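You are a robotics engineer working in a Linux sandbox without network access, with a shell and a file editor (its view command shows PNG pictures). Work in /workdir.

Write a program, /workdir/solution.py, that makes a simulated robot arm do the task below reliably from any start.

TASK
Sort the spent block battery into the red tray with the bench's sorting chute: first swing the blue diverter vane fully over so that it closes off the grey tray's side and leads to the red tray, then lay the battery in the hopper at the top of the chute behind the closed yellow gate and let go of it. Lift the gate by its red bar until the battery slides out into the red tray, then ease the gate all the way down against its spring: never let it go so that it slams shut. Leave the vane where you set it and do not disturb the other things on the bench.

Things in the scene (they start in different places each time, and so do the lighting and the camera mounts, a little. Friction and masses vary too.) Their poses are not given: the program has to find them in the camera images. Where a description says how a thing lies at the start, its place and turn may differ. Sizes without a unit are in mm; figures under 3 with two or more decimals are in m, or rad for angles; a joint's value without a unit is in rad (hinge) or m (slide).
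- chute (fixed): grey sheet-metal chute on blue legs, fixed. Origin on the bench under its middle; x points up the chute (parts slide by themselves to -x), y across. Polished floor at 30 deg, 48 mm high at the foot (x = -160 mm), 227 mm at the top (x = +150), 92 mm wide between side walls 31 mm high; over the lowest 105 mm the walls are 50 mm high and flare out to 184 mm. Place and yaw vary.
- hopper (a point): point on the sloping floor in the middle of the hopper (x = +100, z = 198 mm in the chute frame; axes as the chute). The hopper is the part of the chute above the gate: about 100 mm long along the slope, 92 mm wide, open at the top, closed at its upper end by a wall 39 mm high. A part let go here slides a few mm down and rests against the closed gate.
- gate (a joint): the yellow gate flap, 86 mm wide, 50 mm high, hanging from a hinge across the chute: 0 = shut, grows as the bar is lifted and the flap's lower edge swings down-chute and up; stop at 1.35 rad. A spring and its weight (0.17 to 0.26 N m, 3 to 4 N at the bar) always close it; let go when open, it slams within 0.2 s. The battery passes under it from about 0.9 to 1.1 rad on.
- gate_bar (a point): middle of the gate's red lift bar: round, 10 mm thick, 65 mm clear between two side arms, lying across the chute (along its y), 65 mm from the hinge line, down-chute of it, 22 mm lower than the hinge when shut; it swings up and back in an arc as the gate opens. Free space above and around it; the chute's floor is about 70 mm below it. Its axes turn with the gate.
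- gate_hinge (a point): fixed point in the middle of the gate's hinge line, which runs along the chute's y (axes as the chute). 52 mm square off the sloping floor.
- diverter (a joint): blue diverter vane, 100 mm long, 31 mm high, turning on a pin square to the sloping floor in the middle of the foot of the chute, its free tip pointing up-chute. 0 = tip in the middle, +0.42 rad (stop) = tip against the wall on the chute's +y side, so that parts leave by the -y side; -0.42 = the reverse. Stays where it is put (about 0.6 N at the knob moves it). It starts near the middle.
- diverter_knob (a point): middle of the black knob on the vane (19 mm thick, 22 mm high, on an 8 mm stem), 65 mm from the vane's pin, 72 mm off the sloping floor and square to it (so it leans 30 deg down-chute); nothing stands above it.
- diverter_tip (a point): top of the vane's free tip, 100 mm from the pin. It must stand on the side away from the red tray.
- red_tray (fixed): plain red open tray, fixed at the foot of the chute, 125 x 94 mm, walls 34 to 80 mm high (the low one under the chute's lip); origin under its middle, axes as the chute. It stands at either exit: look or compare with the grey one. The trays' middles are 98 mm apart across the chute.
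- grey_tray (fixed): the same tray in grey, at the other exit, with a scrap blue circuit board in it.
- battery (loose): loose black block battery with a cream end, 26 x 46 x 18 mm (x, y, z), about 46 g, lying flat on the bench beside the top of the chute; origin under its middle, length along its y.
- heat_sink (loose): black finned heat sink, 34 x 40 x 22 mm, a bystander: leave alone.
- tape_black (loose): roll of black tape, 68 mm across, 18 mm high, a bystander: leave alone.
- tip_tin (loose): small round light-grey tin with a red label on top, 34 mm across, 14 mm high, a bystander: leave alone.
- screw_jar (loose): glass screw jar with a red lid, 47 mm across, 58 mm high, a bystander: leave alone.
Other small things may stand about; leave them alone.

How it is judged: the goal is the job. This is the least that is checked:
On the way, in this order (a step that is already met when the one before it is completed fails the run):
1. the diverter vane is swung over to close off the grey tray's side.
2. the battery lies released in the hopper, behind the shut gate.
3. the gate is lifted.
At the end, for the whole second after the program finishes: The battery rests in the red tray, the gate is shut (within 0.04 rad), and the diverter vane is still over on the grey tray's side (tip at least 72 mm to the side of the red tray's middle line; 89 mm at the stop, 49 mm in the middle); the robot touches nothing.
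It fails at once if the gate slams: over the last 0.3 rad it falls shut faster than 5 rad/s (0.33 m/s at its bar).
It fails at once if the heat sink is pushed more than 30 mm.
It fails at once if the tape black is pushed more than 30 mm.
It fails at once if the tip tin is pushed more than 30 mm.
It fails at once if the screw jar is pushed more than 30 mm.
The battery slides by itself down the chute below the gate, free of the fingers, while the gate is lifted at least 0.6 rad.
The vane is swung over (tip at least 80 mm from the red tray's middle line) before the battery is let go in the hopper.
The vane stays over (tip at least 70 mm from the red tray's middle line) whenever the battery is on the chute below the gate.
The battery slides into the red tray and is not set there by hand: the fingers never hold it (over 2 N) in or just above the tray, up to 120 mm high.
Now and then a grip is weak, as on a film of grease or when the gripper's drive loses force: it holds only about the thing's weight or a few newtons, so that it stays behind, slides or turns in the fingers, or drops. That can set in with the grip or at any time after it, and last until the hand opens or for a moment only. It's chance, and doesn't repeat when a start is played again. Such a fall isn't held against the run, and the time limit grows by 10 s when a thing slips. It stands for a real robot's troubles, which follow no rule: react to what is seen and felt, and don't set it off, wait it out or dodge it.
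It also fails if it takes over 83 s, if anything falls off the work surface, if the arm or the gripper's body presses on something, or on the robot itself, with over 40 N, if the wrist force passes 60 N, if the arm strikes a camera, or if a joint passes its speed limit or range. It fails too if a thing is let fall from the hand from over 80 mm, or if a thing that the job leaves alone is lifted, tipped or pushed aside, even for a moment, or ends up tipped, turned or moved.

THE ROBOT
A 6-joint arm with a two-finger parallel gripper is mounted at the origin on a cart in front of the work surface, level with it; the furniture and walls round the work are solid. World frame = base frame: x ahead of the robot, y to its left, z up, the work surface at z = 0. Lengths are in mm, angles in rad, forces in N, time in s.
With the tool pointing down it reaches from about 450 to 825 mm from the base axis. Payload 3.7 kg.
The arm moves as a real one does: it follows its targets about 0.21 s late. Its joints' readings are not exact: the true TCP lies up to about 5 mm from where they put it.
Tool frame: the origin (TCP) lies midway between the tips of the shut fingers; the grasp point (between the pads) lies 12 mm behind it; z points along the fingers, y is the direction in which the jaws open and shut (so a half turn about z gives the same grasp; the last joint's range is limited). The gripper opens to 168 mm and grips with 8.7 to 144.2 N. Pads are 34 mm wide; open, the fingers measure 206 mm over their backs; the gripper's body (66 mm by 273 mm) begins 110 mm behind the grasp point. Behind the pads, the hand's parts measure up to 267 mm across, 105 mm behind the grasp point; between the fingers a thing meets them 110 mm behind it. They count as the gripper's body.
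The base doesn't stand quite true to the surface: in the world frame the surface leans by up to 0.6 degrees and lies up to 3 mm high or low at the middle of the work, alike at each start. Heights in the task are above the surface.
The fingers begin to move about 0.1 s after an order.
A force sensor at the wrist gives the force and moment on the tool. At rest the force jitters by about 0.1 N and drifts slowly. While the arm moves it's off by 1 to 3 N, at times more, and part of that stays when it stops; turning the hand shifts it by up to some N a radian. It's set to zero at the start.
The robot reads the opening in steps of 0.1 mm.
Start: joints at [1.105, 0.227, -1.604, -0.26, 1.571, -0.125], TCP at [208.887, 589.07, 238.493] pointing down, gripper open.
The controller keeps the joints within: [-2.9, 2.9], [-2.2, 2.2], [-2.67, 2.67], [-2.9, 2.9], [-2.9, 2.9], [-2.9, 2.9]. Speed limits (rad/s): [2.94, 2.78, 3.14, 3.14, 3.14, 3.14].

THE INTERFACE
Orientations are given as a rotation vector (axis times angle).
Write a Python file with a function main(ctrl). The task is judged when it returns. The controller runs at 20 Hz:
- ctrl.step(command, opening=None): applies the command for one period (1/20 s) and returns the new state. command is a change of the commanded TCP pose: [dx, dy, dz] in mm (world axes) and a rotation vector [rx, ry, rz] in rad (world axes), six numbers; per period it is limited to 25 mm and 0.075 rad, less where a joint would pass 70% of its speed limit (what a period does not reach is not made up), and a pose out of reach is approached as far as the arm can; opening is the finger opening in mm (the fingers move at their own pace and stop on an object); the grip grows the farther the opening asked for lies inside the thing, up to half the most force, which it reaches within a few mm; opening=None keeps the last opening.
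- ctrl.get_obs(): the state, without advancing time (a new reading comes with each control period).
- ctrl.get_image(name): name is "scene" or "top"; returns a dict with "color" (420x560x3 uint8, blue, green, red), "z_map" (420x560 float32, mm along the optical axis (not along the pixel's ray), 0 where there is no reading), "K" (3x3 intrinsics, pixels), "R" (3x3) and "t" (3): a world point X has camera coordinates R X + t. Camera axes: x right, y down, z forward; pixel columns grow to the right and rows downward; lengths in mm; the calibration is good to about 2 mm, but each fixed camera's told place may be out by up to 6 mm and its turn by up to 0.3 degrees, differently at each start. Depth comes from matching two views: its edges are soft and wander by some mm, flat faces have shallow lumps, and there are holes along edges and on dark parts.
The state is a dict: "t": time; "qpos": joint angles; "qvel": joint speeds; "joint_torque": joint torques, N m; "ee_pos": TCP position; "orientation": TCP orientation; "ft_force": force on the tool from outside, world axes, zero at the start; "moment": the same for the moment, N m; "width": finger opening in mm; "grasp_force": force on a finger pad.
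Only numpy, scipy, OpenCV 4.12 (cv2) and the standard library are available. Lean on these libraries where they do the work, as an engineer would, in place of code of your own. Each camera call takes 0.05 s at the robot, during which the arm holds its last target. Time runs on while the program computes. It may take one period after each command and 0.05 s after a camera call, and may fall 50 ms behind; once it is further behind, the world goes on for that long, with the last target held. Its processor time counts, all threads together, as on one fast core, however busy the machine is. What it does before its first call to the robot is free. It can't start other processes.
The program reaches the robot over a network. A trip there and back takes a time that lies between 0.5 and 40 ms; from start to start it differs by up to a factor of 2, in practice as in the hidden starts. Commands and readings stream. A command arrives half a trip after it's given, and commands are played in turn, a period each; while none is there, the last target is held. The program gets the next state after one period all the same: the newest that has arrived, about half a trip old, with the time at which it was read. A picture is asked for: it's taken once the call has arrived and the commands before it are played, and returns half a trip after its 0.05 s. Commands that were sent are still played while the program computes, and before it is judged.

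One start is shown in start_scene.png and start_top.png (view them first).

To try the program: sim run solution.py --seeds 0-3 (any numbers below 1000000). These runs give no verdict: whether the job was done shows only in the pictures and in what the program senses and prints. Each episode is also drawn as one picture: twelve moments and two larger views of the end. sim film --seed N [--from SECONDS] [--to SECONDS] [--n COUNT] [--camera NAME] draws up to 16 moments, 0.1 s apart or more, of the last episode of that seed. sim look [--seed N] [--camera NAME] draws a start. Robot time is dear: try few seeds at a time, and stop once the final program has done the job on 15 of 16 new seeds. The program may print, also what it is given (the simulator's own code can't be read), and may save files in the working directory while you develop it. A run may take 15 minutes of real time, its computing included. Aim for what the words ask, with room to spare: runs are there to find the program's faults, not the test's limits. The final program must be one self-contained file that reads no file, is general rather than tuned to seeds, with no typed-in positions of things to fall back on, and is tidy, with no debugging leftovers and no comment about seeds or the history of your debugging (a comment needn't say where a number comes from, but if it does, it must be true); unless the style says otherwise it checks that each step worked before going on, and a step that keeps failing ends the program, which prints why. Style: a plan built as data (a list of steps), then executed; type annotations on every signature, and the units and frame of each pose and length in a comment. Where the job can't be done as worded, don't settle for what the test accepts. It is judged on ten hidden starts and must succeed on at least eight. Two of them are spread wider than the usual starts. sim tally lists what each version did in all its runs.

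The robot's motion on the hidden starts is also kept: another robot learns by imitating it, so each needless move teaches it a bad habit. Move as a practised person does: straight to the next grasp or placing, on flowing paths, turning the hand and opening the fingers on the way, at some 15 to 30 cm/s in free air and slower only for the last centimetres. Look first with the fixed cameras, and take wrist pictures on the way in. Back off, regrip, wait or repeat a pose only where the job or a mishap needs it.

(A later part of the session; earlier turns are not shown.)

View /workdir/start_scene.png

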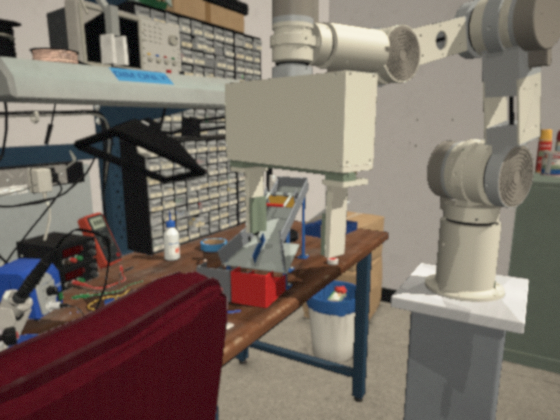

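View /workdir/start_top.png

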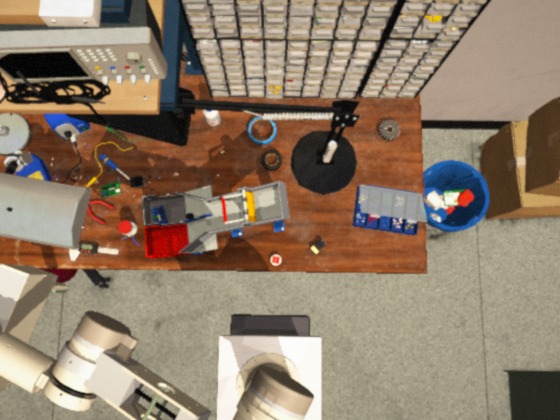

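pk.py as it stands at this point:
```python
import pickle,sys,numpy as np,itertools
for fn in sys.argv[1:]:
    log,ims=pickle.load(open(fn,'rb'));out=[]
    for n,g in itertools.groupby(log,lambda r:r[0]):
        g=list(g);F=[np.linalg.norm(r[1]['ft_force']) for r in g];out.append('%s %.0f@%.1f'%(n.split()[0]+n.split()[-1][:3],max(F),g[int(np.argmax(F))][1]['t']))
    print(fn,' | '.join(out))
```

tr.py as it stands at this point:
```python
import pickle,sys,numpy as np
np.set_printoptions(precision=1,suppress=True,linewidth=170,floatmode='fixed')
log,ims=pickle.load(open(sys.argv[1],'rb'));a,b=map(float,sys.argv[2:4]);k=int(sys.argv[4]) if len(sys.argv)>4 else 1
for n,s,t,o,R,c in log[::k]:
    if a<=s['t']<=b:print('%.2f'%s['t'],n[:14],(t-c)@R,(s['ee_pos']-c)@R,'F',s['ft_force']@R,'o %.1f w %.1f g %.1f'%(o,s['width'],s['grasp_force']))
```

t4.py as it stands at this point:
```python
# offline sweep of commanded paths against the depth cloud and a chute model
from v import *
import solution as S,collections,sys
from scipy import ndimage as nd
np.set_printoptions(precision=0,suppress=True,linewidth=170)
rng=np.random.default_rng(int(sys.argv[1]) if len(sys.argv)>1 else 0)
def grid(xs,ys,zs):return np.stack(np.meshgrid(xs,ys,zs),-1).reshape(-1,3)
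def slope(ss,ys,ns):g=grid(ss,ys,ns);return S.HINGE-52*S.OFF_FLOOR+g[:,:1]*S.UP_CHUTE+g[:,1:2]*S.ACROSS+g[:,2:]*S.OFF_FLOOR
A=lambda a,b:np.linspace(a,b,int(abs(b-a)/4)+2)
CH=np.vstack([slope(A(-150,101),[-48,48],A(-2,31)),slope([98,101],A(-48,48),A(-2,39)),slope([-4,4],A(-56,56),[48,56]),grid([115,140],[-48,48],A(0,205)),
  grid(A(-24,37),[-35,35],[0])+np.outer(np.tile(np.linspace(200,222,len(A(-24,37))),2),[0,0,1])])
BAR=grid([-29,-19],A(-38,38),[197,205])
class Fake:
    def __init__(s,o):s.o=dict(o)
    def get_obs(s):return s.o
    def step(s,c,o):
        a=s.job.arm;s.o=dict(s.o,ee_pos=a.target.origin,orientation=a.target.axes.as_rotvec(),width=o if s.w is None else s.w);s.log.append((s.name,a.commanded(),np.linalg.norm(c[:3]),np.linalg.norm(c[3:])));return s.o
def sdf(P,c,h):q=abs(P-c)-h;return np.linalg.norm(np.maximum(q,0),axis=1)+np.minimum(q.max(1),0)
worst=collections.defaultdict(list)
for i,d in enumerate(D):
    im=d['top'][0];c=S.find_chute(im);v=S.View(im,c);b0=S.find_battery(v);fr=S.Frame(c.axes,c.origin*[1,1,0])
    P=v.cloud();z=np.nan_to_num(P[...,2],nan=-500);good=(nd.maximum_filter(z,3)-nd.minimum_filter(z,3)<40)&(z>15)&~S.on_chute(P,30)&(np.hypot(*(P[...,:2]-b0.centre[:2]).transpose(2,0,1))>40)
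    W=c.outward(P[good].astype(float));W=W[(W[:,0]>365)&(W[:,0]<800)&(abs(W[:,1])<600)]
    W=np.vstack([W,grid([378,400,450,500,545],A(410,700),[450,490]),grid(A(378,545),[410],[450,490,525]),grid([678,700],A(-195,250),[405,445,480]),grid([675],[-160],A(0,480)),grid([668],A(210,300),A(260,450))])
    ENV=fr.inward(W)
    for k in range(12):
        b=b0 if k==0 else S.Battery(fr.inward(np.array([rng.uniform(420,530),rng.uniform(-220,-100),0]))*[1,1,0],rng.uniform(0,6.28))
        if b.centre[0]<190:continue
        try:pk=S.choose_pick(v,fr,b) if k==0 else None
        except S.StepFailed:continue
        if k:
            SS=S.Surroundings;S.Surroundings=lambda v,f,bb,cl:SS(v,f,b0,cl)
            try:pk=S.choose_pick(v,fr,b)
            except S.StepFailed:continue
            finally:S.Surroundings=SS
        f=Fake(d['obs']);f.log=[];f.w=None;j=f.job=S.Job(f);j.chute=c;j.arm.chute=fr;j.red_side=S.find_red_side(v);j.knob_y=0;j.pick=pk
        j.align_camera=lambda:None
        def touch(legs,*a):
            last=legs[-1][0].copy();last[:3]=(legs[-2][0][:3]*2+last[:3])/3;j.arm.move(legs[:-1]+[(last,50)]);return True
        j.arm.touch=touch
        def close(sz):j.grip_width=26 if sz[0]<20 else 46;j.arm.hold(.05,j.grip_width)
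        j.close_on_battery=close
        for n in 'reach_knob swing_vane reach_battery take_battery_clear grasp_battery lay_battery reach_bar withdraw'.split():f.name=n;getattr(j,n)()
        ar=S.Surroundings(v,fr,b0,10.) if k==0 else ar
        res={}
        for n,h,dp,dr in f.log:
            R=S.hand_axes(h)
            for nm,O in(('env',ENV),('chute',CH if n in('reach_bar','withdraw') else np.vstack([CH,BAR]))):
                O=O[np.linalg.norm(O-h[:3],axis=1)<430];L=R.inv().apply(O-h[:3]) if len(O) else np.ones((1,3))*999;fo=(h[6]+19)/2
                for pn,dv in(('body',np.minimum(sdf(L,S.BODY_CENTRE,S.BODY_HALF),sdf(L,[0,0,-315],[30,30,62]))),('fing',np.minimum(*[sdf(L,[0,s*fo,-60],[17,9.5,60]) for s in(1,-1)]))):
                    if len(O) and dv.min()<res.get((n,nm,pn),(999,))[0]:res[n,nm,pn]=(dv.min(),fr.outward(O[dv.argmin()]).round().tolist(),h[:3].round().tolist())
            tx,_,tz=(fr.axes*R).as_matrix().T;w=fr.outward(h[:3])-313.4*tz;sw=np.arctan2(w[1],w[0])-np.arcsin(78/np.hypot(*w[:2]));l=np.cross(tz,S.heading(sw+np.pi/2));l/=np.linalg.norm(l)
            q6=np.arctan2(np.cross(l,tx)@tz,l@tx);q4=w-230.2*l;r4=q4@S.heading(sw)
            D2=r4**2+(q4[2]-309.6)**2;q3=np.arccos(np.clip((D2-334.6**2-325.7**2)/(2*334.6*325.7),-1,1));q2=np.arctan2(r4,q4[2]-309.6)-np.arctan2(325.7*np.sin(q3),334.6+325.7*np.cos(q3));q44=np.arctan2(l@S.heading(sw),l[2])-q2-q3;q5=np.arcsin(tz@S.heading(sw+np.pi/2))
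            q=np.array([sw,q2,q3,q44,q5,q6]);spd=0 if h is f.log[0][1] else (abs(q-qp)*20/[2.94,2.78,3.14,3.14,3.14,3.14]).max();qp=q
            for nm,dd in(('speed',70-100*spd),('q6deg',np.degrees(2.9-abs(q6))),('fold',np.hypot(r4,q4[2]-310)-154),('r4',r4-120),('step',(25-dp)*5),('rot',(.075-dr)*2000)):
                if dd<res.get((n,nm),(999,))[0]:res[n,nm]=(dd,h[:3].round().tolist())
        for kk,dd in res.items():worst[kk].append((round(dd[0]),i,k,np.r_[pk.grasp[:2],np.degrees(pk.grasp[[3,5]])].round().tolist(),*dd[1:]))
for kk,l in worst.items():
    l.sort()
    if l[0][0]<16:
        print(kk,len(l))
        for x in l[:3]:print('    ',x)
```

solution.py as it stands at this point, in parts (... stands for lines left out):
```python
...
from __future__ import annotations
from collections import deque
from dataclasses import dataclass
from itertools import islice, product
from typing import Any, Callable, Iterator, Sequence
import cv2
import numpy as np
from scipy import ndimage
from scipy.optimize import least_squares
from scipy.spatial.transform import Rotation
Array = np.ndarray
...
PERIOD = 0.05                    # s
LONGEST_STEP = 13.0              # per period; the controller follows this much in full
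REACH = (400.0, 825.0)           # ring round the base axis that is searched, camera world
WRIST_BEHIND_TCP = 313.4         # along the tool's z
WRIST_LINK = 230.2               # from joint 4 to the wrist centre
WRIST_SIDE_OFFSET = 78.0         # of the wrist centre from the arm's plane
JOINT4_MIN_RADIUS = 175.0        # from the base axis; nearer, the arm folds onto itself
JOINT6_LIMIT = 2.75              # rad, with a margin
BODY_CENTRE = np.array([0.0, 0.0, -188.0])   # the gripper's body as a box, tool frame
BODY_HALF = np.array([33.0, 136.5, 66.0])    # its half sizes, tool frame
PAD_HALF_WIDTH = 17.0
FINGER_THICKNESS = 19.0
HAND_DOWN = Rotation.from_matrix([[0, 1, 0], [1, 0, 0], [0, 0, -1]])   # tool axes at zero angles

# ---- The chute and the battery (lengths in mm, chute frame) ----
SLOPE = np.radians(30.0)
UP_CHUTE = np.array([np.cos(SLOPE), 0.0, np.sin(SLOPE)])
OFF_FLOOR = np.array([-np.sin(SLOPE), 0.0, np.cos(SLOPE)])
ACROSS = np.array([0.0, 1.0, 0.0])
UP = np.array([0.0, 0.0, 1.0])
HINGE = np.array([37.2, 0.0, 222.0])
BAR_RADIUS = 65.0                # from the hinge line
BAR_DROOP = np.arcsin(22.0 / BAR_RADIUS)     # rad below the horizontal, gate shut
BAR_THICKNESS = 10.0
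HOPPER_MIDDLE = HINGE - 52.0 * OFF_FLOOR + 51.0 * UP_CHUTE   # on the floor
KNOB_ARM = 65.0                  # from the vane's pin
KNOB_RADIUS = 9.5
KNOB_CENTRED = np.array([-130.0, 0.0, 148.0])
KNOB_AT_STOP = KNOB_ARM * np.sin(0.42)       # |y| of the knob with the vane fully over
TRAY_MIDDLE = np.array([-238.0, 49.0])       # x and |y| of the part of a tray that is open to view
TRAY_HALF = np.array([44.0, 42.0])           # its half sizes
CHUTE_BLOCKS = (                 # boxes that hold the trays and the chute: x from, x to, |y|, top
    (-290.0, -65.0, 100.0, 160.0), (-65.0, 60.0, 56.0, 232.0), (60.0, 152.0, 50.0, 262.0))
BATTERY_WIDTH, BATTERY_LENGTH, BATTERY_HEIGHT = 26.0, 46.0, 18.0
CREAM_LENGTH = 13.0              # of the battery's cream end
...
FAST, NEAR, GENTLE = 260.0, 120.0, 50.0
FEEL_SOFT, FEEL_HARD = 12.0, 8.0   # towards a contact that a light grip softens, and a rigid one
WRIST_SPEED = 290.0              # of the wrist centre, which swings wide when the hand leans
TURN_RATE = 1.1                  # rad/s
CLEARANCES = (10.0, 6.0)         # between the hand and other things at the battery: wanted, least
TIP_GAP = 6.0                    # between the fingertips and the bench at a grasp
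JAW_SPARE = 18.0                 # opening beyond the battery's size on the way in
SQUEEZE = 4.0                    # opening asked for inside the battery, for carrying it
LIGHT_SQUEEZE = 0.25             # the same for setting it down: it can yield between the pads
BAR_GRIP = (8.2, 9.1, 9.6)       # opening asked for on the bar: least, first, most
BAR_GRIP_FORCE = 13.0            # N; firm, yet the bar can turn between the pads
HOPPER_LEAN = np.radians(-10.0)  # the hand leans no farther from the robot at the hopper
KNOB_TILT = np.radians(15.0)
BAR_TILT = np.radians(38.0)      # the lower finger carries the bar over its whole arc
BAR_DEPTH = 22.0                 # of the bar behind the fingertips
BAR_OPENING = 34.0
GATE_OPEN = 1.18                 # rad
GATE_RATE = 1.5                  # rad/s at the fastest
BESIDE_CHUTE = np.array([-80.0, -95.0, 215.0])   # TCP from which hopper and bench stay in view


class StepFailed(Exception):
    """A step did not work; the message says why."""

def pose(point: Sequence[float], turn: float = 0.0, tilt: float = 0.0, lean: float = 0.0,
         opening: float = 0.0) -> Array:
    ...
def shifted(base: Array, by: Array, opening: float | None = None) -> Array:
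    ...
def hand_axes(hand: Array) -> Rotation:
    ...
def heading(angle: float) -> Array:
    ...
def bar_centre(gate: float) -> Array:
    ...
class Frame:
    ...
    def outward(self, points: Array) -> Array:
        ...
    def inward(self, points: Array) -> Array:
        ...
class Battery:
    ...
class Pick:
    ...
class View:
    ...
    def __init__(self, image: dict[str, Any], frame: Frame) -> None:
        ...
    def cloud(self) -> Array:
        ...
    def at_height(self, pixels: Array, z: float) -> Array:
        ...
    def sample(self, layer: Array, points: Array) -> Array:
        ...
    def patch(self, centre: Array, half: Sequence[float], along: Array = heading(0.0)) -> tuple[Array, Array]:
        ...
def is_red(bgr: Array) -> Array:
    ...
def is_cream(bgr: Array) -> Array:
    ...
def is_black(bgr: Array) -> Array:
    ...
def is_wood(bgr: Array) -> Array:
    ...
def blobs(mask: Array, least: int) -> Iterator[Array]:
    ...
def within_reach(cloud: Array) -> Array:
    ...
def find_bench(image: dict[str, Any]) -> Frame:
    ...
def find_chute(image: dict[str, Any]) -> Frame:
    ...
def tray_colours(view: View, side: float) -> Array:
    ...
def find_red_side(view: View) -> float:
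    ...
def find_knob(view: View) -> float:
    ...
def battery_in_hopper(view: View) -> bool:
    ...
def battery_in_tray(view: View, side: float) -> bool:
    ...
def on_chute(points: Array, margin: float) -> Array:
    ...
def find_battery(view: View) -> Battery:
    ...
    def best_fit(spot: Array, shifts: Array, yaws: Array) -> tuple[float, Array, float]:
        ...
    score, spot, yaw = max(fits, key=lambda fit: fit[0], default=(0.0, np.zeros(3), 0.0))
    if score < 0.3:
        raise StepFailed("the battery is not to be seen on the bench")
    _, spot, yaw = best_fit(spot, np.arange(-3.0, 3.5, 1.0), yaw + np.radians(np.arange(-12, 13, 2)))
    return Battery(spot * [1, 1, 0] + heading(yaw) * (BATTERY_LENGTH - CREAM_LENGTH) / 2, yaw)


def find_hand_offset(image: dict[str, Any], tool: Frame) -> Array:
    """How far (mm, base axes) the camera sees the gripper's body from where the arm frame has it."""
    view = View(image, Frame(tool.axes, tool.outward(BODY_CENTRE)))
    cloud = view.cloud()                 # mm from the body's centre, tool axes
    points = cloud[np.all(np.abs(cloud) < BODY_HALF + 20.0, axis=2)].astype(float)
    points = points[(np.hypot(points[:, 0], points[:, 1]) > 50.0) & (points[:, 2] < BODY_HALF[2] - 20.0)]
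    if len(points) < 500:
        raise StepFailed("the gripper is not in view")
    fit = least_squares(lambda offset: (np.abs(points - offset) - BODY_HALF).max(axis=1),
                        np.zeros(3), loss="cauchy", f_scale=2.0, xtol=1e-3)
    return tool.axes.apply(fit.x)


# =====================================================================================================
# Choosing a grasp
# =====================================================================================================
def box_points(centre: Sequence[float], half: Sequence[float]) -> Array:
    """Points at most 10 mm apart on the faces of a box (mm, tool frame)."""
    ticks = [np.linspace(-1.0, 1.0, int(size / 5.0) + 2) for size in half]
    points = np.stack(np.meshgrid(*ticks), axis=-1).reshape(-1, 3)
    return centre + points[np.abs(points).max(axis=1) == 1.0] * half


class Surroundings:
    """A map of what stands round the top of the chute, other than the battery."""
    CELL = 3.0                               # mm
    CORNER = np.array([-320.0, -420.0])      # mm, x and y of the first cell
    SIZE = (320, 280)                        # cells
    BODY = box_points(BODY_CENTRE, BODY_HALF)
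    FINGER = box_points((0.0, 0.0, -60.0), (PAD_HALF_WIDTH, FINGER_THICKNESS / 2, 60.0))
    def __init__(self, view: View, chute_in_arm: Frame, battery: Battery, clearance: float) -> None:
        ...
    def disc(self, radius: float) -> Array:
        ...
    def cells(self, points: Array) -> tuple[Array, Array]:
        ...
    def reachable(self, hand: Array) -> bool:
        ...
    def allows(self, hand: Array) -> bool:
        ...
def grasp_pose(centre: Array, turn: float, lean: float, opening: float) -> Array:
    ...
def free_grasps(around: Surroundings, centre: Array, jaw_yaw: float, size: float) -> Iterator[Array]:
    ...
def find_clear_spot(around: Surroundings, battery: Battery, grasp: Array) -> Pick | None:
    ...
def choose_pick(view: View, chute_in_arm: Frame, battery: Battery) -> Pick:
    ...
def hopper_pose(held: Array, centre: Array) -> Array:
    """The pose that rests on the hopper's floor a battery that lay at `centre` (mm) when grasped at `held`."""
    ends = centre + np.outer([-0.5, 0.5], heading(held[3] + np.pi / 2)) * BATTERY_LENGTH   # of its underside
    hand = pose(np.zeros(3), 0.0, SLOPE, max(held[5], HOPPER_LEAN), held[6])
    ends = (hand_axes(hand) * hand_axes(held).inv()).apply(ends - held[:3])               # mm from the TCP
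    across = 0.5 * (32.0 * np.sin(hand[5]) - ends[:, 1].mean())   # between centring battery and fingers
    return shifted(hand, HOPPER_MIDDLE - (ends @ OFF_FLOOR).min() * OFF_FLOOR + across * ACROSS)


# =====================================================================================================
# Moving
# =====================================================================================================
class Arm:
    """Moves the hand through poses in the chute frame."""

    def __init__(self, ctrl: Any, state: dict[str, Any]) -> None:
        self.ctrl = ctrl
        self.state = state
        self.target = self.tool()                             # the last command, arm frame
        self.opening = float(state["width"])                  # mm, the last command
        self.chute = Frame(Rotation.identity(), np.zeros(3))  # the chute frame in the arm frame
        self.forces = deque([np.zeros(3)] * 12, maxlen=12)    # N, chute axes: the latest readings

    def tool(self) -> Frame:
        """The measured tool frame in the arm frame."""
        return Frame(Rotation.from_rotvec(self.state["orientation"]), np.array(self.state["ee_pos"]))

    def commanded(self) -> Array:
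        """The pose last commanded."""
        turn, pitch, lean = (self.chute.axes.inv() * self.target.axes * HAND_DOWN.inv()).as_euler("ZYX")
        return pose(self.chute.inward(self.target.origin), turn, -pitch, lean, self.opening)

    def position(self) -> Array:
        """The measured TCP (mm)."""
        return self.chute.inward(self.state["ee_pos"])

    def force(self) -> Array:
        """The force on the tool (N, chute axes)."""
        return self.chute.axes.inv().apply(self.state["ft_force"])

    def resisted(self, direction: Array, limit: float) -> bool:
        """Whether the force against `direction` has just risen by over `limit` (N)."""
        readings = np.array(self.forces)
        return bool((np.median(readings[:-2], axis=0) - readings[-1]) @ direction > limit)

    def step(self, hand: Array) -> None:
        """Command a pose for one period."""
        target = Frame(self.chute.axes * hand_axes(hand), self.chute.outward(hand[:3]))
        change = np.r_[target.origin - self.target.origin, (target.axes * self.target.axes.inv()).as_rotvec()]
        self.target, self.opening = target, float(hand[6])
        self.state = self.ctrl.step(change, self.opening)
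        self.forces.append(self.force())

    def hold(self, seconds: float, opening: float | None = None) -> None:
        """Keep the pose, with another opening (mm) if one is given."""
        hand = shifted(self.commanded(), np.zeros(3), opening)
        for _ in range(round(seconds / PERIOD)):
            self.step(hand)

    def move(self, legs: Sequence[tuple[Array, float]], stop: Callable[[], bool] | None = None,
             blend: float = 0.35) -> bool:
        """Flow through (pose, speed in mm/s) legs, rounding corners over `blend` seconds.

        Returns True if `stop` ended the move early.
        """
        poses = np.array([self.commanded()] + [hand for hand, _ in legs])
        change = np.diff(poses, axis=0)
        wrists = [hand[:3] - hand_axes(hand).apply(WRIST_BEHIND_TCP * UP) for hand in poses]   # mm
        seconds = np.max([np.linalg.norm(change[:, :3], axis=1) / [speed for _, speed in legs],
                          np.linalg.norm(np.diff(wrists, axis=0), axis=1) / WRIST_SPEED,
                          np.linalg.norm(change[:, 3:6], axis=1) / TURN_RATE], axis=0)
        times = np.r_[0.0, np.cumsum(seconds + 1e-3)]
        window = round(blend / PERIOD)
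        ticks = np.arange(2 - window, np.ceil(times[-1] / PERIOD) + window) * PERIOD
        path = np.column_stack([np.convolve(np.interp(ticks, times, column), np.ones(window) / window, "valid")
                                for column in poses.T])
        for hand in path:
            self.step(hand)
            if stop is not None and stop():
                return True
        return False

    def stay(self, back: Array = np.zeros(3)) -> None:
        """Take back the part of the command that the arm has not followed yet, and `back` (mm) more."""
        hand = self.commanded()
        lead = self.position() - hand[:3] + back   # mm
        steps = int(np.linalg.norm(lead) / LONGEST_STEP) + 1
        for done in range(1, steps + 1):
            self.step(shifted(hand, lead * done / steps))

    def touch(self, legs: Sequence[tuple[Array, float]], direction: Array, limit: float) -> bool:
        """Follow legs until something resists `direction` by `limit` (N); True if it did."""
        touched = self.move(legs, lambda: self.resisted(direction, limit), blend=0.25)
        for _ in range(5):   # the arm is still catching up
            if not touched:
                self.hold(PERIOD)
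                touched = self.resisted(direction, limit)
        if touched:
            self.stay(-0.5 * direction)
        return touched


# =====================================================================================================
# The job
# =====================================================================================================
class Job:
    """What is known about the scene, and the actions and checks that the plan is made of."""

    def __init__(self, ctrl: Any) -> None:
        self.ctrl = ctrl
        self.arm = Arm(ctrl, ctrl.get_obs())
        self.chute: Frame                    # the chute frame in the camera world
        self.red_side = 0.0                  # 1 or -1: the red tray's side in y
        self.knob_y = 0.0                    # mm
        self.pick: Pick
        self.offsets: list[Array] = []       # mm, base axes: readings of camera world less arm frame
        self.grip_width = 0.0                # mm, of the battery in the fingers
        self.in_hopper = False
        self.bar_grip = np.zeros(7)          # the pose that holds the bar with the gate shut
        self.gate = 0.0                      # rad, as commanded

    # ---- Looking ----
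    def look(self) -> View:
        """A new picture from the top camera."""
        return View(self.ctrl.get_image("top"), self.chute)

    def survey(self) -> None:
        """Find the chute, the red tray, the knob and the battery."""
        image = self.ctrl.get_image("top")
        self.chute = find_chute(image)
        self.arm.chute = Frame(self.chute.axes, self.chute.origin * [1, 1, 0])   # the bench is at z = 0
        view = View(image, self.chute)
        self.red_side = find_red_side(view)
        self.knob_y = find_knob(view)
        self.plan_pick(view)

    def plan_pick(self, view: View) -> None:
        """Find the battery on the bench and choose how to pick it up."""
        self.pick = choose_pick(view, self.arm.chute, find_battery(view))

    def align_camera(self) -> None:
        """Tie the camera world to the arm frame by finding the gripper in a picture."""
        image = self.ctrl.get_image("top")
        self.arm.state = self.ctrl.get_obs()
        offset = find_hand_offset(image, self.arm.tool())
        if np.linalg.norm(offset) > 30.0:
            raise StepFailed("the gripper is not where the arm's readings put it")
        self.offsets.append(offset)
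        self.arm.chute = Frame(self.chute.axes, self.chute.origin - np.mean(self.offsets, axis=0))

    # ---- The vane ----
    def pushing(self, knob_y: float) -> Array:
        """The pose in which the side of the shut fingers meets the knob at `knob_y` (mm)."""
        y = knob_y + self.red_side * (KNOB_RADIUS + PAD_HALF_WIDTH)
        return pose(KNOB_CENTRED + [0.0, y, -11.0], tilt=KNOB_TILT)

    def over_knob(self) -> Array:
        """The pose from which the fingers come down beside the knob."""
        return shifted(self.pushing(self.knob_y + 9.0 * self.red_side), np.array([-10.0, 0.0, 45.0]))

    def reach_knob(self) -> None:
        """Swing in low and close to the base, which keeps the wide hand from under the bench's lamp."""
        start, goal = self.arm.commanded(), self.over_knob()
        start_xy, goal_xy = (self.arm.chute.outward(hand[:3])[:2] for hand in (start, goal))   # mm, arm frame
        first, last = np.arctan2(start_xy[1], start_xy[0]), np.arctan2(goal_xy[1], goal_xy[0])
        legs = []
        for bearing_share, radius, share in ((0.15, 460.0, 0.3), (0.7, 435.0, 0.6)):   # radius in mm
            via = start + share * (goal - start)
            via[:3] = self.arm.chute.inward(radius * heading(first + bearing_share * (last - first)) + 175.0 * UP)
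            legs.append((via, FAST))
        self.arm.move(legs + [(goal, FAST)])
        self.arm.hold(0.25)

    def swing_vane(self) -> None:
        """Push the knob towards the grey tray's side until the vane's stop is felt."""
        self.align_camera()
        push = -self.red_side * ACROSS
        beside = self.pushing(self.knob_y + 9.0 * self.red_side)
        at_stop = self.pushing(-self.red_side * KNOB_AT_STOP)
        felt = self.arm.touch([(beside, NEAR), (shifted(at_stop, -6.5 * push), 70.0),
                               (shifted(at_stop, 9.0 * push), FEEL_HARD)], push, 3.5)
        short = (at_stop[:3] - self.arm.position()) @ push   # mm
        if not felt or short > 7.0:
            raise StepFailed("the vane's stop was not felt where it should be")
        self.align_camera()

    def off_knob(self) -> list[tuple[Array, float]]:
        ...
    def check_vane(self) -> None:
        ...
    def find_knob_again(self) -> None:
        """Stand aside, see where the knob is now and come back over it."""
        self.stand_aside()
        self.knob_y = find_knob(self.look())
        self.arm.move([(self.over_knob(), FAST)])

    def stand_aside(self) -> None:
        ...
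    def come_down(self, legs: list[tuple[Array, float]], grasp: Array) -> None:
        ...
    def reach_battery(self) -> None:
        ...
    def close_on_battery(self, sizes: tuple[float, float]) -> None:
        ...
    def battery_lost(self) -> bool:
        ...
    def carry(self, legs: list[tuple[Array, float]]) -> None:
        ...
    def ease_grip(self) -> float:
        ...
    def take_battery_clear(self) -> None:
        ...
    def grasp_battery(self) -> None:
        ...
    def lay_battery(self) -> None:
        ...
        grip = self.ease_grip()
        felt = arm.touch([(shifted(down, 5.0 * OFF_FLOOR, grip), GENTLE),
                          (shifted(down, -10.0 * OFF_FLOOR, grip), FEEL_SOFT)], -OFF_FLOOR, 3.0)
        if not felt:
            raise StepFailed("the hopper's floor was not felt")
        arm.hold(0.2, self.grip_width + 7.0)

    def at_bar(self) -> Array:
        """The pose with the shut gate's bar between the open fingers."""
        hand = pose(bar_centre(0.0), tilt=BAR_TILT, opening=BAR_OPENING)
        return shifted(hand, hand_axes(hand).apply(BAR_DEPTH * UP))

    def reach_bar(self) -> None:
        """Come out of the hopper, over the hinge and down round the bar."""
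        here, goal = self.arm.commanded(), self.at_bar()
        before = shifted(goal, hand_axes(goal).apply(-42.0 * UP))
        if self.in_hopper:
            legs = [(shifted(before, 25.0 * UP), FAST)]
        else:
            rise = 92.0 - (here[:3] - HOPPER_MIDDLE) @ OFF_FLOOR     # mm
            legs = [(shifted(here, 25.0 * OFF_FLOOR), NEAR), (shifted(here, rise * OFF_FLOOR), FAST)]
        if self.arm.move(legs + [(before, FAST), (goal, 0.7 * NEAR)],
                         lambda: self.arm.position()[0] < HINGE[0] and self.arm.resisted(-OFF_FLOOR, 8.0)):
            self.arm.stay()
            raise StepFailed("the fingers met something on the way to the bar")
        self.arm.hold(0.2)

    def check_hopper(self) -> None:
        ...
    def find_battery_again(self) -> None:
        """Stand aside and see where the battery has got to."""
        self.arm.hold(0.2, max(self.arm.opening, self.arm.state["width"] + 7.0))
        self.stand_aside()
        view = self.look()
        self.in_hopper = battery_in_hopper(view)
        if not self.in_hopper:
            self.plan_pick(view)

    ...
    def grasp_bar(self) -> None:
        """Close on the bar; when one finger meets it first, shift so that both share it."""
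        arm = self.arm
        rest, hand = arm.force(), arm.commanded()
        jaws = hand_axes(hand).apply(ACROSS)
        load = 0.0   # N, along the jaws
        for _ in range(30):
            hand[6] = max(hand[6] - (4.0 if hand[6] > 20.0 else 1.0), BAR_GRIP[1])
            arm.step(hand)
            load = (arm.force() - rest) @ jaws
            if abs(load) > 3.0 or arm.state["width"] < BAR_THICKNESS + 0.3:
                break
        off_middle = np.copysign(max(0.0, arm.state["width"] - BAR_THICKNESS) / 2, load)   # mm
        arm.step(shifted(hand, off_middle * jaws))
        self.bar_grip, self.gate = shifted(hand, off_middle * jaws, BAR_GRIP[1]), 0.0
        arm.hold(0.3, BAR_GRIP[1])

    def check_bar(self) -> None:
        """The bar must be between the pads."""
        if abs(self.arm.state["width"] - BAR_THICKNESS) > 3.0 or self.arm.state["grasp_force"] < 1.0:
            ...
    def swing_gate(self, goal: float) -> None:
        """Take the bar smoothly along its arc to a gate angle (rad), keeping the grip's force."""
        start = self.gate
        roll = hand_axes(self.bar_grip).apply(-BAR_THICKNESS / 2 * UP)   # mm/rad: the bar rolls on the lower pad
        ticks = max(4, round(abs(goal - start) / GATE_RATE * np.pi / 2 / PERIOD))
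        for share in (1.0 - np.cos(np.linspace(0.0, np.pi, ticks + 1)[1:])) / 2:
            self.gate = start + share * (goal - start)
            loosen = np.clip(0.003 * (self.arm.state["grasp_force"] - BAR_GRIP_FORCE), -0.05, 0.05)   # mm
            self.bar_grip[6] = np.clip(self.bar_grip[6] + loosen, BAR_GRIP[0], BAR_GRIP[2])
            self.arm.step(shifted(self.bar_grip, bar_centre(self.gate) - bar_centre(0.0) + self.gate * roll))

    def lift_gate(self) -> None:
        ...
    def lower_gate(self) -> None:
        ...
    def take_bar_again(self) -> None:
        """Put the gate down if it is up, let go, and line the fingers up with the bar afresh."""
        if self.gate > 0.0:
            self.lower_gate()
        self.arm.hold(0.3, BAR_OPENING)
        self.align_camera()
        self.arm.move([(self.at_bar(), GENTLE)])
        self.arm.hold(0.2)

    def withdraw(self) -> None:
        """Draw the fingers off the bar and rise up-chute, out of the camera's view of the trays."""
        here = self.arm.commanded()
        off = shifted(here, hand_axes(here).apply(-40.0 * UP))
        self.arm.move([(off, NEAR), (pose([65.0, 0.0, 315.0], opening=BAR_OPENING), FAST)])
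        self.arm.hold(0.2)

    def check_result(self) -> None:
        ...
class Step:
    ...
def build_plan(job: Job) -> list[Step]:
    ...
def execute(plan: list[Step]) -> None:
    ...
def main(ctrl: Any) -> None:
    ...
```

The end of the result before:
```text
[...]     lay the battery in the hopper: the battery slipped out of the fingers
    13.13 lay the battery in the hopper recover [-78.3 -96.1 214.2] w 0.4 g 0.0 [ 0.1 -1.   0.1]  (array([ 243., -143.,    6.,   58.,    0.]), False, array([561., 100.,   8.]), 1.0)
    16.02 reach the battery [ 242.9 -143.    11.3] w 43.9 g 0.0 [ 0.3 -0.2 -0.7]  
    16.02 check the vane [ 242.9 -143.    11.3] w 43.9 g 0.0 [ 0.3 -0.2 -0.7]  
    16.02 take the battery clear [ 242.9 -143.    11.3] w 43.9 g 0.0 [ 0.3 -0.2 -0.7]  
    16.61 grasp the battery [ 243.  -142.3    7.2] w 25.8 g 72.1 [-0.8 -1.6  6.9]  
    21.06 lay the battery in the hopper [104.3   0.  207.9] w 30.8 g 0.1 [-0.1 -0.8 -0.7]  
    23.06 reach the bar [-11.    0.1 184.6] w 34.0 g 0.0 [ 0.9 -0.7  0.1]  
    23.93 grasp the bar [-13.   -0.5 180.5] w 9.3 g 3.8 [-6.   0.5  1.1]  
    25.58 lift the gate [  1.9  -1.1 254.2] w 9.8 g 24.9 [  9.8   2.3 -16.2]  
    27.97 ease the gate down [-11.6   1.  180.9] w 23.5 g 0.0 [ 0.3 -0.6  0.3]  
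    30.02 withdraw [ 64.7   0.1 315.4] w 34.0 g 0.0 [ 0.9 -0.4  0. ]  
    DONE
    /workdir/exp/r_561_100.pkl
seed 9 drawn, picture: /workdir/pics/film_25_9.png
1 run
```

```bash
cd /workdir; python3 pk.py exp/r_561_100.pkl; python3 tr.py exp/r_561_100.pkl 23.5 28 2| cut -c1-6,21-
```

```text
exp/r_561_100.pkl reachkno 3@1.8 | swingvan 15@5.3 | reachbat 22@5.5 | graspbat 7@9.7 | layhop 7@9.7 | layrec 4@11.7 | reachbat 3@14.9 | graspbat 7@16.6 | layhop 16@20.9 | reachbar 4@22.0 | graspbar 15@23.8 | liftgat 23@25.3 | easedow 19@25.7 | withdrawwit 3@29.9
23.53 [-10.4  -0.0 182.7] [-10.7   0.2 183.3] F [ 0.3 -0.3  0.3] o 14.0 w 17.4 g 0.0
23.63 [-12.8  -0.0 180.8] [-11.2   0.0 182.9] F [-7.8  3.0 -4.2] o 13.0 w 15.0 g 3.8
23.73 [-12.8  -0.0 180.8] [-11.9  -0.0 182.4] F [-7.8  4.6 -3.6] o 9.1 w 13.4 g 4.1
23.83 [-12.8  -0.0 180.8] [-12.8  -0.4 181.1] F [-9.8  5.4 -2.9] o 9.1 w 10.2 g 4.6
23.93 [-12.8  -0.0 180.8] [-13.0  -0.5 180.5] F [-6.0  0.5  1.1] o 9.1 w 9.3 g 3.8
24.03 [-13.3  -0.0 182.0] [-13.0  -0.4 180.5] F [-5.1 -1.7  1.8] o 9.0 w 9.2 g 5.0
24.13 [-14.5   0.0 185.6] [-13.1  -0.5 180.6] F [-4.1 -1.2  0.6] o 9.0 w 9.2 g 5.7
24.23 [-16.0  -0.0 191.4] [-13.3  -0.6 181.3] F [-3.4  5.1 -5.6] o 9.0 w 9.2 g 7.0
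24.33 [-17.3   0.0 199.2] [-14.2  -0.6 184.0] F [-5.6  5.1 -6.4] o 8.9 w 9.2 g 9.1
24.43 [-17.8  -0.0 208.5] [-15.7  -0.7 189.1] F [-4.0  3.3 -5.5] o 8.9 w 9.2 g 10.4
24.53 [-16.9   0.0 218.4] [-16.9  -0.8 196.1] F [-5.6  2.6 -6.6] o 8.9 w 9.2 g 11.9
24.63 [-14.7  -0.0 228.2] [-17.2  -0.8 204.7] F [-0.1 -1.2 -5.8] o 8.9 w 9.2 g 11.2
24.73 [-11.4   0.0 237.0] [-16.3  -0.7 214.8] F [ 7.7 -2.7 -7.0] o 8.9 w 9.2 g 12.6
24.83 [ -7.5  -0.0 244.4] [-14.0  -0.7 224.7] F [  9.1  -2.8 -10.0] o 8.9 w 9.2 g 17.4
24.93 [ -3.7   0.0 250.0] [-11.0  -0.8 233.4] F [ 10.2  -1.9 -12.5] o 8.9 w 9.3 g 24.4
25.03 [ -0.7  -0.0 253.6] [ -7.4  -0.8 240.7] F [ 10.6   0.1 -13.8] o 9.0 w 9.5 g 27.4
25.13 [  0.9  -0.0 255.4] [ -3.8  -0.9 246.5] F [ 10.8   1.6 -15.7] o 9.1 w 9.6 g 27.8
25.23 [  1.1  -0.0 255.6] [ -0.8  -1.0 250.6] F [ 12.1   3.3 -18.0] o 9.1 w 9.6 g 26.1
25.33 [  1.1  -0.0 255.6] [  1.1  -1.0 252.8] F [ 12.6   4.3 -19.2] o 9.1 w 9.8 g 24.4
25.43 [  1.1  -0.0 255.6] [  1.7  -1.1 253.8] F [ 10.6   2.1 -17.2] o 9.1 w 9.8 g 24.5
25.53 [  1.1  -0.0 255.6] [  1.9  -1.1 254.1] F [ 10.3   2.7 -16.8] o 9.1 w 9.8 g 24.9
25.72  [  0.9  -0.0 255.4] [  2.0  -1.1 254.2] F [  9.7   2.6 -16.4] o 9.2 w 9.8 g 25.0
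25.82  [ -0.7  -0.0 253.6] [  2.0  -1.1 254.2] F [  9.7   2.5 -16.2] o 9.2 w 9.8 g 24.3
25.92  [ -3.7   0.0 250.0] [  2.0  -1.1 254.2] F [  9.8   2.2 -15.9] o 9.3 w 9.8 g 22.4
26.02  [ -7.5  -0.0 244.4] [  1.2  -1.0 253.4] F [  9.9  -2.7 -13.0] o 9.4 w 9.8 g 20.3
26.12  [-11.4   0.0 237.0] [ -1.7  -0.8 250.9] F [  4.9 -12.2  -5.9] o 9.4 w 9.8 g 18.8
26.22  [-14.7  -0.0 228.2] [ -5.9  -0.6 246.3] F [  0.4 -13.4  -1.6] o 9.4 w 9.8 g 17.7
26.32  [-16.9   0.0 218.4] [-10.1  -0.2 239.9] F [ -1.6 -12.0   0.0] o 9.5 w 9.8 g 16.8
26.42  [-17.8  -0.0 208.5] [-13.7  -0.0 231.7] F [ -3.3 -12.1  -0.4] o 9.5 w 9.8 g 16.2
26.52  [-17.3   0.0 199.2] [-16.4  -0.0 222.3] F [ -4.0 -10.4   0.7] o 9.5 w 9.8 g 15.0
26.62  [-16.0  -0.0 191.4] [-17.7   0.0 212.6] F [-6.1 -8.5 -1.7] o 9.5 w 9.8 g 12.2
26.72  [-14.5   0.0 185.6] [-17.9   0.0 203.4] F [-1.7 -5.9 -3.4] o 9.5 w 9.8 g 8.0
26.82  [-13.3  -0.0 182.0] [-17.0   0.0 195.6] F [-0.2 -4.2 -3.0] o 9.5 w 9.6 g 4.3
26.92  [-12.8  -0.0 180.8] [-15.7   0.1 189.2] F [-1.7 -3.4 -2.8] o 9.4 w 9.5 g 2.5
27.02  [-12.7  -0.0 180.6] [-14.4   0.0 184.9] F [-2.6 -2.2 -4.0] o 9.4 w 9.5 g 2.4
27.12  [-12.5  -0.0 180.0] [-13.6   0.1 182.7] F [-2.3 -2.5 -3.9] o 9.4 w 9.5 g 2.5
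27.22  [-12.3  -0.0 179.3] [-13.3   0.2 181.8] F [-3.0 -3.7 -3.7] o 9.4 w 9.5 g 2.4
27.32  [-12.0  -0.0 178.5] [-13.0   0.2 181.1] F [-2.8 -3.9 -3.3] o 9.4 w 9.5 g 2.4
27.42  [-11.7  -0.0 177.8] [-12.7   0.3 180.4] F [-4.0 -3.7 -1.0] o 9.4 w 9.5 g 2.0
27.52  [-11.5  -0.0 177.0] [-12.5   0.7 180.1] F [-4.4 -2.7  0.0] o 9.4 w 9.5 g 1.9
27.62  [-12.6   0.7 180.5] [-12.1   0.9 179.6] F [-4.2 -1.0  0.4] o 10.0 w 9.5 g 1.7
27.72  [-12.6   0.7 180.5] [-12.0   0.8 179.6] F [-3.4  1.4 -0.6] o 16.9 w 9.6 g 1.6
27.82  [-12.6   0.7 180.5] [-11.6   0.8 180.4] F [ 0.4 -0.5  0.2] o 23.7 w 13.6 g 0.0
27.92  [-12.6   0.7 180.5] [-11.6   1.0 180.8] F [ 0.2 -0.6  0.2] o 30.6 w 20.1 g 0.0
```

```bash
cd /workdir; python3 - <<'E'
s=open('solution.py').read()
def rep(a,b):
    global s
    assert s.count(a)==1,(s.count(a),a);s=s.replace(a,b)
def between(a,b,new):
    global s
    i=s.index(a);j=s.index(b,i);s=s[:i]+new+s[j:]
rep("PAD_HALF_WIDTH = 17.0\n","WRIST_CENTRE = np.array([0.0, 0.0, -315.0])  # the wrist as a box, tool frame\nWRIST_HALF = np.array([30.0, 30.0, 62.0])\nPAD_HALF_WIDTH = 17.0\n")
between("KNOB_TILT =","BAR_DEPTH =",'''HEADROOM = 25.0                  # wanted between the hand and what hangs over the bench
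KNOB_SLANTS = np.radians([(15, 0), (8, 0), (15, 12), (8, 12)])   # tilt and lean, best first
BAR_TILTS = np.radians([38, 34, 30, 26, 22])   # best first: tilted, the lower finger carries the bar
''')
rep("BAR_OPENING = 34.0\n","BAR_OPENING = 34.0\nBAR_APPROACH = 40.0              # along the fingers\n")
rep('''def find_hand_offset(''','''def find_overhead(view: View) -> Array:
    """The points (mm) of everything that stands or hangs higher than the chute."""
    cloud = view.cloud()
    solid = np.abs(cloud[..., 2] - cv2.medianBlur(np.nan_to_num(cloud[..., 2]), 3)) < 15.0
    return cloud[solid & (cloud[..., 2] > 275.0) & (np.linalg.norm(cloud - HINGE, axis=2) < 620.0)]


def find_hand_offset(''')
rep("# Choosing a grasp\n","# Choosing poses\n")
rep('''class Surroundings:''','''def headroom(overhead: Array, hands: Sequence[Array]) -> float:
    """The least distance (mm) from the gripper's body and the wrist to these points, up to HEADROOM."""
    least = HEADROOM
    for hand, (centre, half) in product(hands, ((BODY_CENTRE, BODY_HALF), (WRIST_CENTRE, WRIST_HALF))):
        beyond = np.abs(Frame(hand_axes(hand), hand[:3]).inward(overhead) - centre) - half
        distance = np.linalg.norm(np.maximum(beyond, 0.0), axis=1) + np.minimum(beyond.max(axis=1), 0.0)
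        least = float(distance.min(initial=least))
    return least


def pushing_pose(knob_y: float, side: float, slant: Array) -> Array:
    """The pose in which the shut fingers' side meets the knob at `knob_y` (mm) from the y side `side`."""
    hand = pose(KNOB_CENTRED + (knob_y + side * (KNOB_RADIUS + PAD_HALF_WIDTH)) * ACROSS, 0.0, *slant)
    return shifted(hand, hand_axes(hand).apply(11.0 * UP))


def over_knob_pose(knob_y: float, side: float, slant: Array) -> Array:
    """The pose from which the fingers come down beside the knob at `knob_y` (mm)."""
    return shifted(pushing_pose(knob_y + 9.0 * side, side, slant), np.array([-8.0, 0.0, 44.0]))


def bar_pose(tilt: float, gate: float = 0.0, back: float = 0.0) -> Array:
    """The pose with the bar between the open fingers at a gate angle (rad), or `back` (mm) short of it."""
    hand = pose(bar_centre(gate), tilt=tilt, opening=BAR_OPENING)
    return shifted(hand, hand_axes(hand).apply((BAR_DEPTH - back) * UP))


class Surroundings:''')
rep("        self.pick: Pick\n","        self.knob_slant = KNOB_SLANTS[0]     # rad, the hand's tilt and lean at the knob\n        self.bar_tilt = BAR_TILTS[0]         # rad\n        self.pick: Pick\n")
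rep('''        """Find the chute, the red tray, the knob and the battery."""''','''        """Find the chute, the red tray, the knob and the battery, and choose how to hold the hand."""''')
rep('''        self.plan_pick(view)

    def plan_pick''','''        self.choose_slants(find_overhead(view))
        self.plan_pick(view)

    def choose_slants(self, overhead: Array) -> None:
        """Slant the hand at the knob and at the bar as far as the points overhead (mm) leave room."""
        self.knob_slant = max(KNOB_SLANTS, key=lambda slant: headroom(
            overhead, [place(self.knob_y, self.red_side, slant) for place in (over_knob_pose, pushing_pose)]))
        self.bar_tilt = max(BAR_TILTS, key=lambda tilt: headroom(
            overhead, [bar_pose(tilt, back=BAR_APPROACH), bar_pose(tilt, GATE_OPEN / 2), bar_pose(tilt, GATE_OPEN)]))

    def plan_pick''')
between("    def pushing(self","    def reach_knob","")
s=s.replace("self.over_knob()","over_knob_pose(self.knob_y, self.red_side, self.knob_slant)")
rep("self.pushing(self.knob_y + 9.0 * self.red_side)","pushing_pose(self.knob_y + 9.0 * self.red_side, self.red_side, self.knob_slant)")
rep("self.pushing(-self.red_side * KNOB_AT_STOP)","pushing_pose(-self.red_side * KNOB_AT_STOP, self.red_side, self.knob_slant)")
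between("    def at_bar","    def reach_bar","")
rep("self.arm.commanded(), self.at_bar()\n        before = shifted(goal, hand_axes(goal).apply(-42.0 * UP))","self.arm.commanded(), bar_pose(self.bar_tilt)\n        before = bar_pose(self.bar_tilt, back=BAR_APPROACH)")
rep("self.at_bar()","bar_pose(self.bar_tilt)");rep("apply(-40.0 * UP)","apply(-BAR_APPROACH * UP)")
rep("roll = hand_axes(self.bar_grip).apply(-BAR_THICKNESS / 2 * UP)   # mm/rad: the bar rolls on the lower pad","roll = hand_axes(self.bar_grip).apply(-0.35 * BAR_THICKNESS * UP)   # mm/rad: it mostly rolls on the lower pad")
rep('''        self.bar_grip, self.gate = shifted(hand, off_middle * jaws, BAR_GRIP[1]), 0.0
        arm.hold(0.3, BAR_GRIP[1])
''','''        arm.hold(0.3, BAR_GRIP[1])
        while arm.state["grasp_force"] < 3.0 and arm.opening > BAR_GRIP[0]:
            arm.hold(PERIOD, arm.opening - 0.1)
        self.bar_grip, self.gate = arm.commanded(), 0.0
''')
open('solution.py','w').write(s)
t=open('t4.py').read()
t=t.replace("for k in range(12):","""fr0=fr;OV=c.outward(S.find_overhead(v).astype(float))-[0,0,c.origin[2]]
    for k in range(1,13):
        fr=S.Frame(S.Rotation.from_euler('z',rng.uniform(-106,-74),degrees=True),np.array([rng.uniform(450,595),rng.uniform(60,140),0]));ENV=fr.inward(W)""")
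a=t.index("        b=b0 if k==0");b=t.index("        f=Fake(")
t=t[:a]+"        pk=S.Pick(S.grasp_pose(np.array([260.,-80,0]),1.2,0,44),np.array([260.,-80,0]))\n"+t[b:]
t=t.replace("j.pick=pk","j.pick=pk;j.red_side=rng.choice([-1,1]);j.choose_slants(fr.inward(OV))").replace("        ar=S.Surroundings(v,fr,b0,10.) if k==0 else ar\n","")
t=t.replace("np.r_[pk.grasp[:2],np.degrees(pk.grasp[[3,5]])].round().tolist()","np.r_[fr.origin[:2],fr.axes.as_euler('ZYX',degrees=True)[0],j.red_side,np.degrees(np.r_[j.knob_slant,j.bar_tilt])].round().tolist()").replace("l[:3]:","l[:4]:")
t=t.replace("W=W[(W[:,0]>365)","W=W[(W[:,2]>270)&(W[:,0]>365)").replace("grid([668],A(210,300),A(260,450))","grid([675],A(215,250),A(270,450))")
open('t6.py','w').write(t)
E
python3 t6.py 2 | grep -v -A4 xxxx | grep -A4 -E "env|speed|fold|knob.*chute|vane.*chute"
```

```text
('reach_knob', 'env', 'body') 144
     (9, 4, 2, [544.0, 136.0, -97.0, -1.0, 15.0, 0.0, 38.0], [509.0, 410.0, 525.0], [-135.0, -35.0, 181.0])
     (11, 0, 1, [493.0, 125.0, -98.0, -1.0, 15.0, 12.0, 30.0], [390.0, 410.0, 525.0], [-135.0, -33.0, 182.0])
     (12, 1, 10, [523.0, 137.0, -86.0, 1.0, 15.0, 0.0, 30.0], [545.0, 410.0, 525.0], [-135.0, 35.0, 181.0])
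     (12, 9, 6, [497.0, 140.0, -89.0, -1.0, 15.0, 12.0, 30.0], [414.0, 410.0, 525.0], [-135.0, -33.0, 182.0])
('swing_vane', 'env', 'body') 144
     (9, 4, 2, [544.0, 136.0, -97.0, -1.0, 15.0, 0.0, 38.0], [509.0, 410.0, 525.0], [-133.0, -36.0, 169.0])
     (11, 0, 1, [493.0, 125.0, -98.0, -1.0, 15.0, 12.0, 30.0], [390.0, 410.0, 525.0], [-135.0, -33.0, 181.0])
     (11, 1, 10, [523.0, 137.0, -86.0, 1.0, 15.0, 0.0, 30.0], [545.0, 410.0, 525.0], [-134.0, 35.0, 173.0])
     (11, 11, 9, [587.0, 64.0, -102.0, -1.0, 15.0, 0.0, 30.0], [690.0, 357.0, 354.0], [-127.0, -1.0, 137.0])
('reach_battery', 'env', 'body') 144
     (-16, 8, 12, [572.0, 101.0, -75.0, 1.0, 15.0, 0.0, 38.0], [675.0, -160.0, 309.0], [252.0, -84.0, 171.0])
     (-8, 7, 8, [568.0, 87.0, -77.0, 1.0, 15.0, 0.0, 38.0], [678.0, -175.0, 405.0], [256.0, -82.0, 164.0])
     (-7, 7, 7, [563.0, 70.0, -76.0, -1.0, 15.0, 0.0, 38.0], [678.0, -187.0, 405.0], [256.0, -82.0, 165.0])
     (-3, 3, 12, [553.0, 119.0, -75.0, 1.0, 15.0, 12.0, 34.0], [675.0, -160.0, 274.0], [260.0, -80.0, 147.0])
('reach_battery', 'speed') 144
     (8, 1, 7, [453.0, 127.0, -102.0, -1.0, 15.0, 0.0, 30.0], [158.0, -108.0, 207.0])
     (8, 3, 5, [450.0, 133.0, -103.0, 1.0, 8.0, 0.0, 30.0], [159.0, -108.0, 207.0])
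     (9, 2, 2, [458.0, 139.0, -102.0, 1.0, 8.0, 12.0, 30.0], [154.0, -107.0, 207.0])
     (9, 5, 2, [452.0, 131.0, -98.0, 1.0, 15.0, 12.0, 30.0], [161.0, -108.0, 207.0])
('reach_battery', 'fold') 144
     (-61, 3, 5, [450.0, 133.0, -103.0, 1.0, 8.0, 0.0, 30.0], [260.0, -80.0, 6.0])
     (-55, 1, 7, [453.0, 127.0, -102.0, -1.0, 15.0, 0.0, 30.0], [260.0, -80.0, 6.0])
     (-54, 2, 2, [458.0, 139.0, -102.0, 1.0, 8.0, 12.0, 30.0], [260.0, -80.0, 6.0])
     (-35, 5, 2, [452.0, 131.0, -98.0, 1.0, 15.0, 12.0, 30.0], [260.0, -80.0, 6.0])
--
('grasp_battery', 'env', 'body') 144
     (-10, 8, 12, [572.0, 101.0, -75.0, 1.0, 15.0, 0.0, 38.0], [675.0, -160.0, 139.0], [260.0, -80.0, 6.0])
     (-3, 3, 12, [553.0, 119.0, -75.0, 1.0, 15.0, 12.0, 34.0], [675.0, -160.0, 135.0], [260.0, -80.0, 6.0])
     (1, 4, 4, [557.0, 131.0, -77.0, -1.0, 15.0, 12.0, 30.0], [675.0, -160.0, 131.0], [260.0, -80.0, 6.0])
     (3, 7, 10, [561.0, 113.0, -79.0, -1.0, 15.0, 0.0, 34.0], [675.0, -160.0, 131.0], [260.0, -80.0, 6.0])
('grasp_battery', 'fold') 144
     (-61, 3, 5, [450.0, 133.0, -103.0, 1.0, 8.0, 0.0, 30.0], [260.0, -80.0, 6.0])
     (-55, 1, 7, [453.0, 127.0, -102.0, -1.0, 15.0, 0.0, 30.0], [260.0, -80.0, 6.0])
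     (-54, 2, 2, [458.0, 139.0, -102.0, 1.0, 8.0, 12.0, 30.0], [260.0, -80.0, 6.0])
     (-35, 5, 2, [452.0, 131.0, -98.0, 1.0, 15.0, 12.0, 30.0], [260.0, -80.0, 6.0])
--
('lay_battery', 'env', 'body') 144
     (-20, 8, 12, [572.0, 101.0, -75.0, 1.0, 15.0, 0.0, 38.0], [678.0, -179.0, 405.0], [258.0, -80.0, 179.0])
     (-10, 7, 8, [568.0, 87.0, -77.0, 1.0, 15.0, 0.0, 38.0], [678.0, -187.0, 405.0], [259.0, -80.0, 168.0])
     (-7, 7, 7, [563.0, 70.0, -76.0, -1.0, 15.0, 0.0, 38.0], [678.0, -195.0, 405.0], [259.0, -80.0, 168.0])
     (-5, 3, 12, [553.0, 119.0, -75.0, 1.0, 15.0, 12.0, 34.0], [675.0, -160.0, 329.0], [256.0, -80.0, 200.0])
--
('lay_battery', 'speed') 144
     (6, 3, 5, [450.0, 133.0, -103.0, 1.0, 8.0, 0.0, 30.0], [260.0, -80.0, 68.0])
     (8, 1, 7, [453.0, 127.0, -102.0, -1.0, 15.0, 0.0, 30.0], [260.0, -80.0, 68.0])
     (8, 2, 2, [458.0, 139.0, -102.0, 1.0, 8.0, 12.0, 30.0], [260.0, -80.0, 68.0])
     (13, 5, 2, [452.0, 131.0, -98.0, 1.0, 15.0, 12.0, 30.0], [260.0, -80.0, 80.0])
('lay_battery', 'fold') 144
     (-61, 3, 5, [450.0, 133.0, -103.0, 1.0, 8.0, 0.0, 30.0], [260.0, -80.0, 7.0])
     (-55, 1, 7, [453.0, 127.0, -102.0, -1.0, 15.0, 0.0, 30.0], [260.0, -80.0, 7.0])
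     (-54, 2, 2, [458.0, 139.0, -102.0, 1.0, 8.0, 12.0, 30.0], [260.0, -80.0, 7.0])
     (-35, 5, 2, [452.0, 131.0, -98.0, 1.0, 15.0, 12.0, 30.0], [260.0, -80.0, 7.0])
--
('reach_bar', 'env', 'body') 144
     (0, 9, 4, [529.0, 136.0, -100.0, 1.0, 15.0, 0.0, 38.0], [545.0, 410.0, 490.0], [-27.0, -0.0, 205.0])
     (1, 4, 2, [544.0, 136.0, -97.0, -1.0, 15.0, 0.0, 38.0], [545.0, 410.0, 490.0], [-28.0, -0.0, 212.0])
     (1, 10, 8, [516.0, 128.0, -102.0, -1.0, 8.0, 0.0, 38.0], [545.0, 410.0, 490.0], [-28.0, -0.0, 208.0])
     (3, 5, 4, [593.0, 137.0, -87.0, -1.0, 15.0, 12.0, 38.0], [545.0, 414.0, 490.0], [-28.0, 0.0, 212.0])
--
('withdraw', 'env', 'body') 144
     (0, 9, 4, [529.0, 136.0, -100.0, 1.0, 15.0, 0.0, 38.0], [545.0, 410.0, 490.0], [-28.0, 0.0, 211.0])
     (1, 4, 2, [544.0, 136.0, -97.0, -1.0, 15.0, 0.0, 38.0], [545.0, 410.0, 490.0], [-27.0, -0.0, 206.0])
     (3, 5, 4, [593.0, 137.0, -87.0, -1.0, 15.0, 12.0, 38.0], [545.0, 410.0, 490.0], [-28.0, -0.0, 211.0])
     (3, 10, 8, [516.0, 128.0, -102.0, -1.0, 8.0, 0.0, 38.0], [545.0, 410.0, 490.0], [-27.0, 0.0, 206.0])
```

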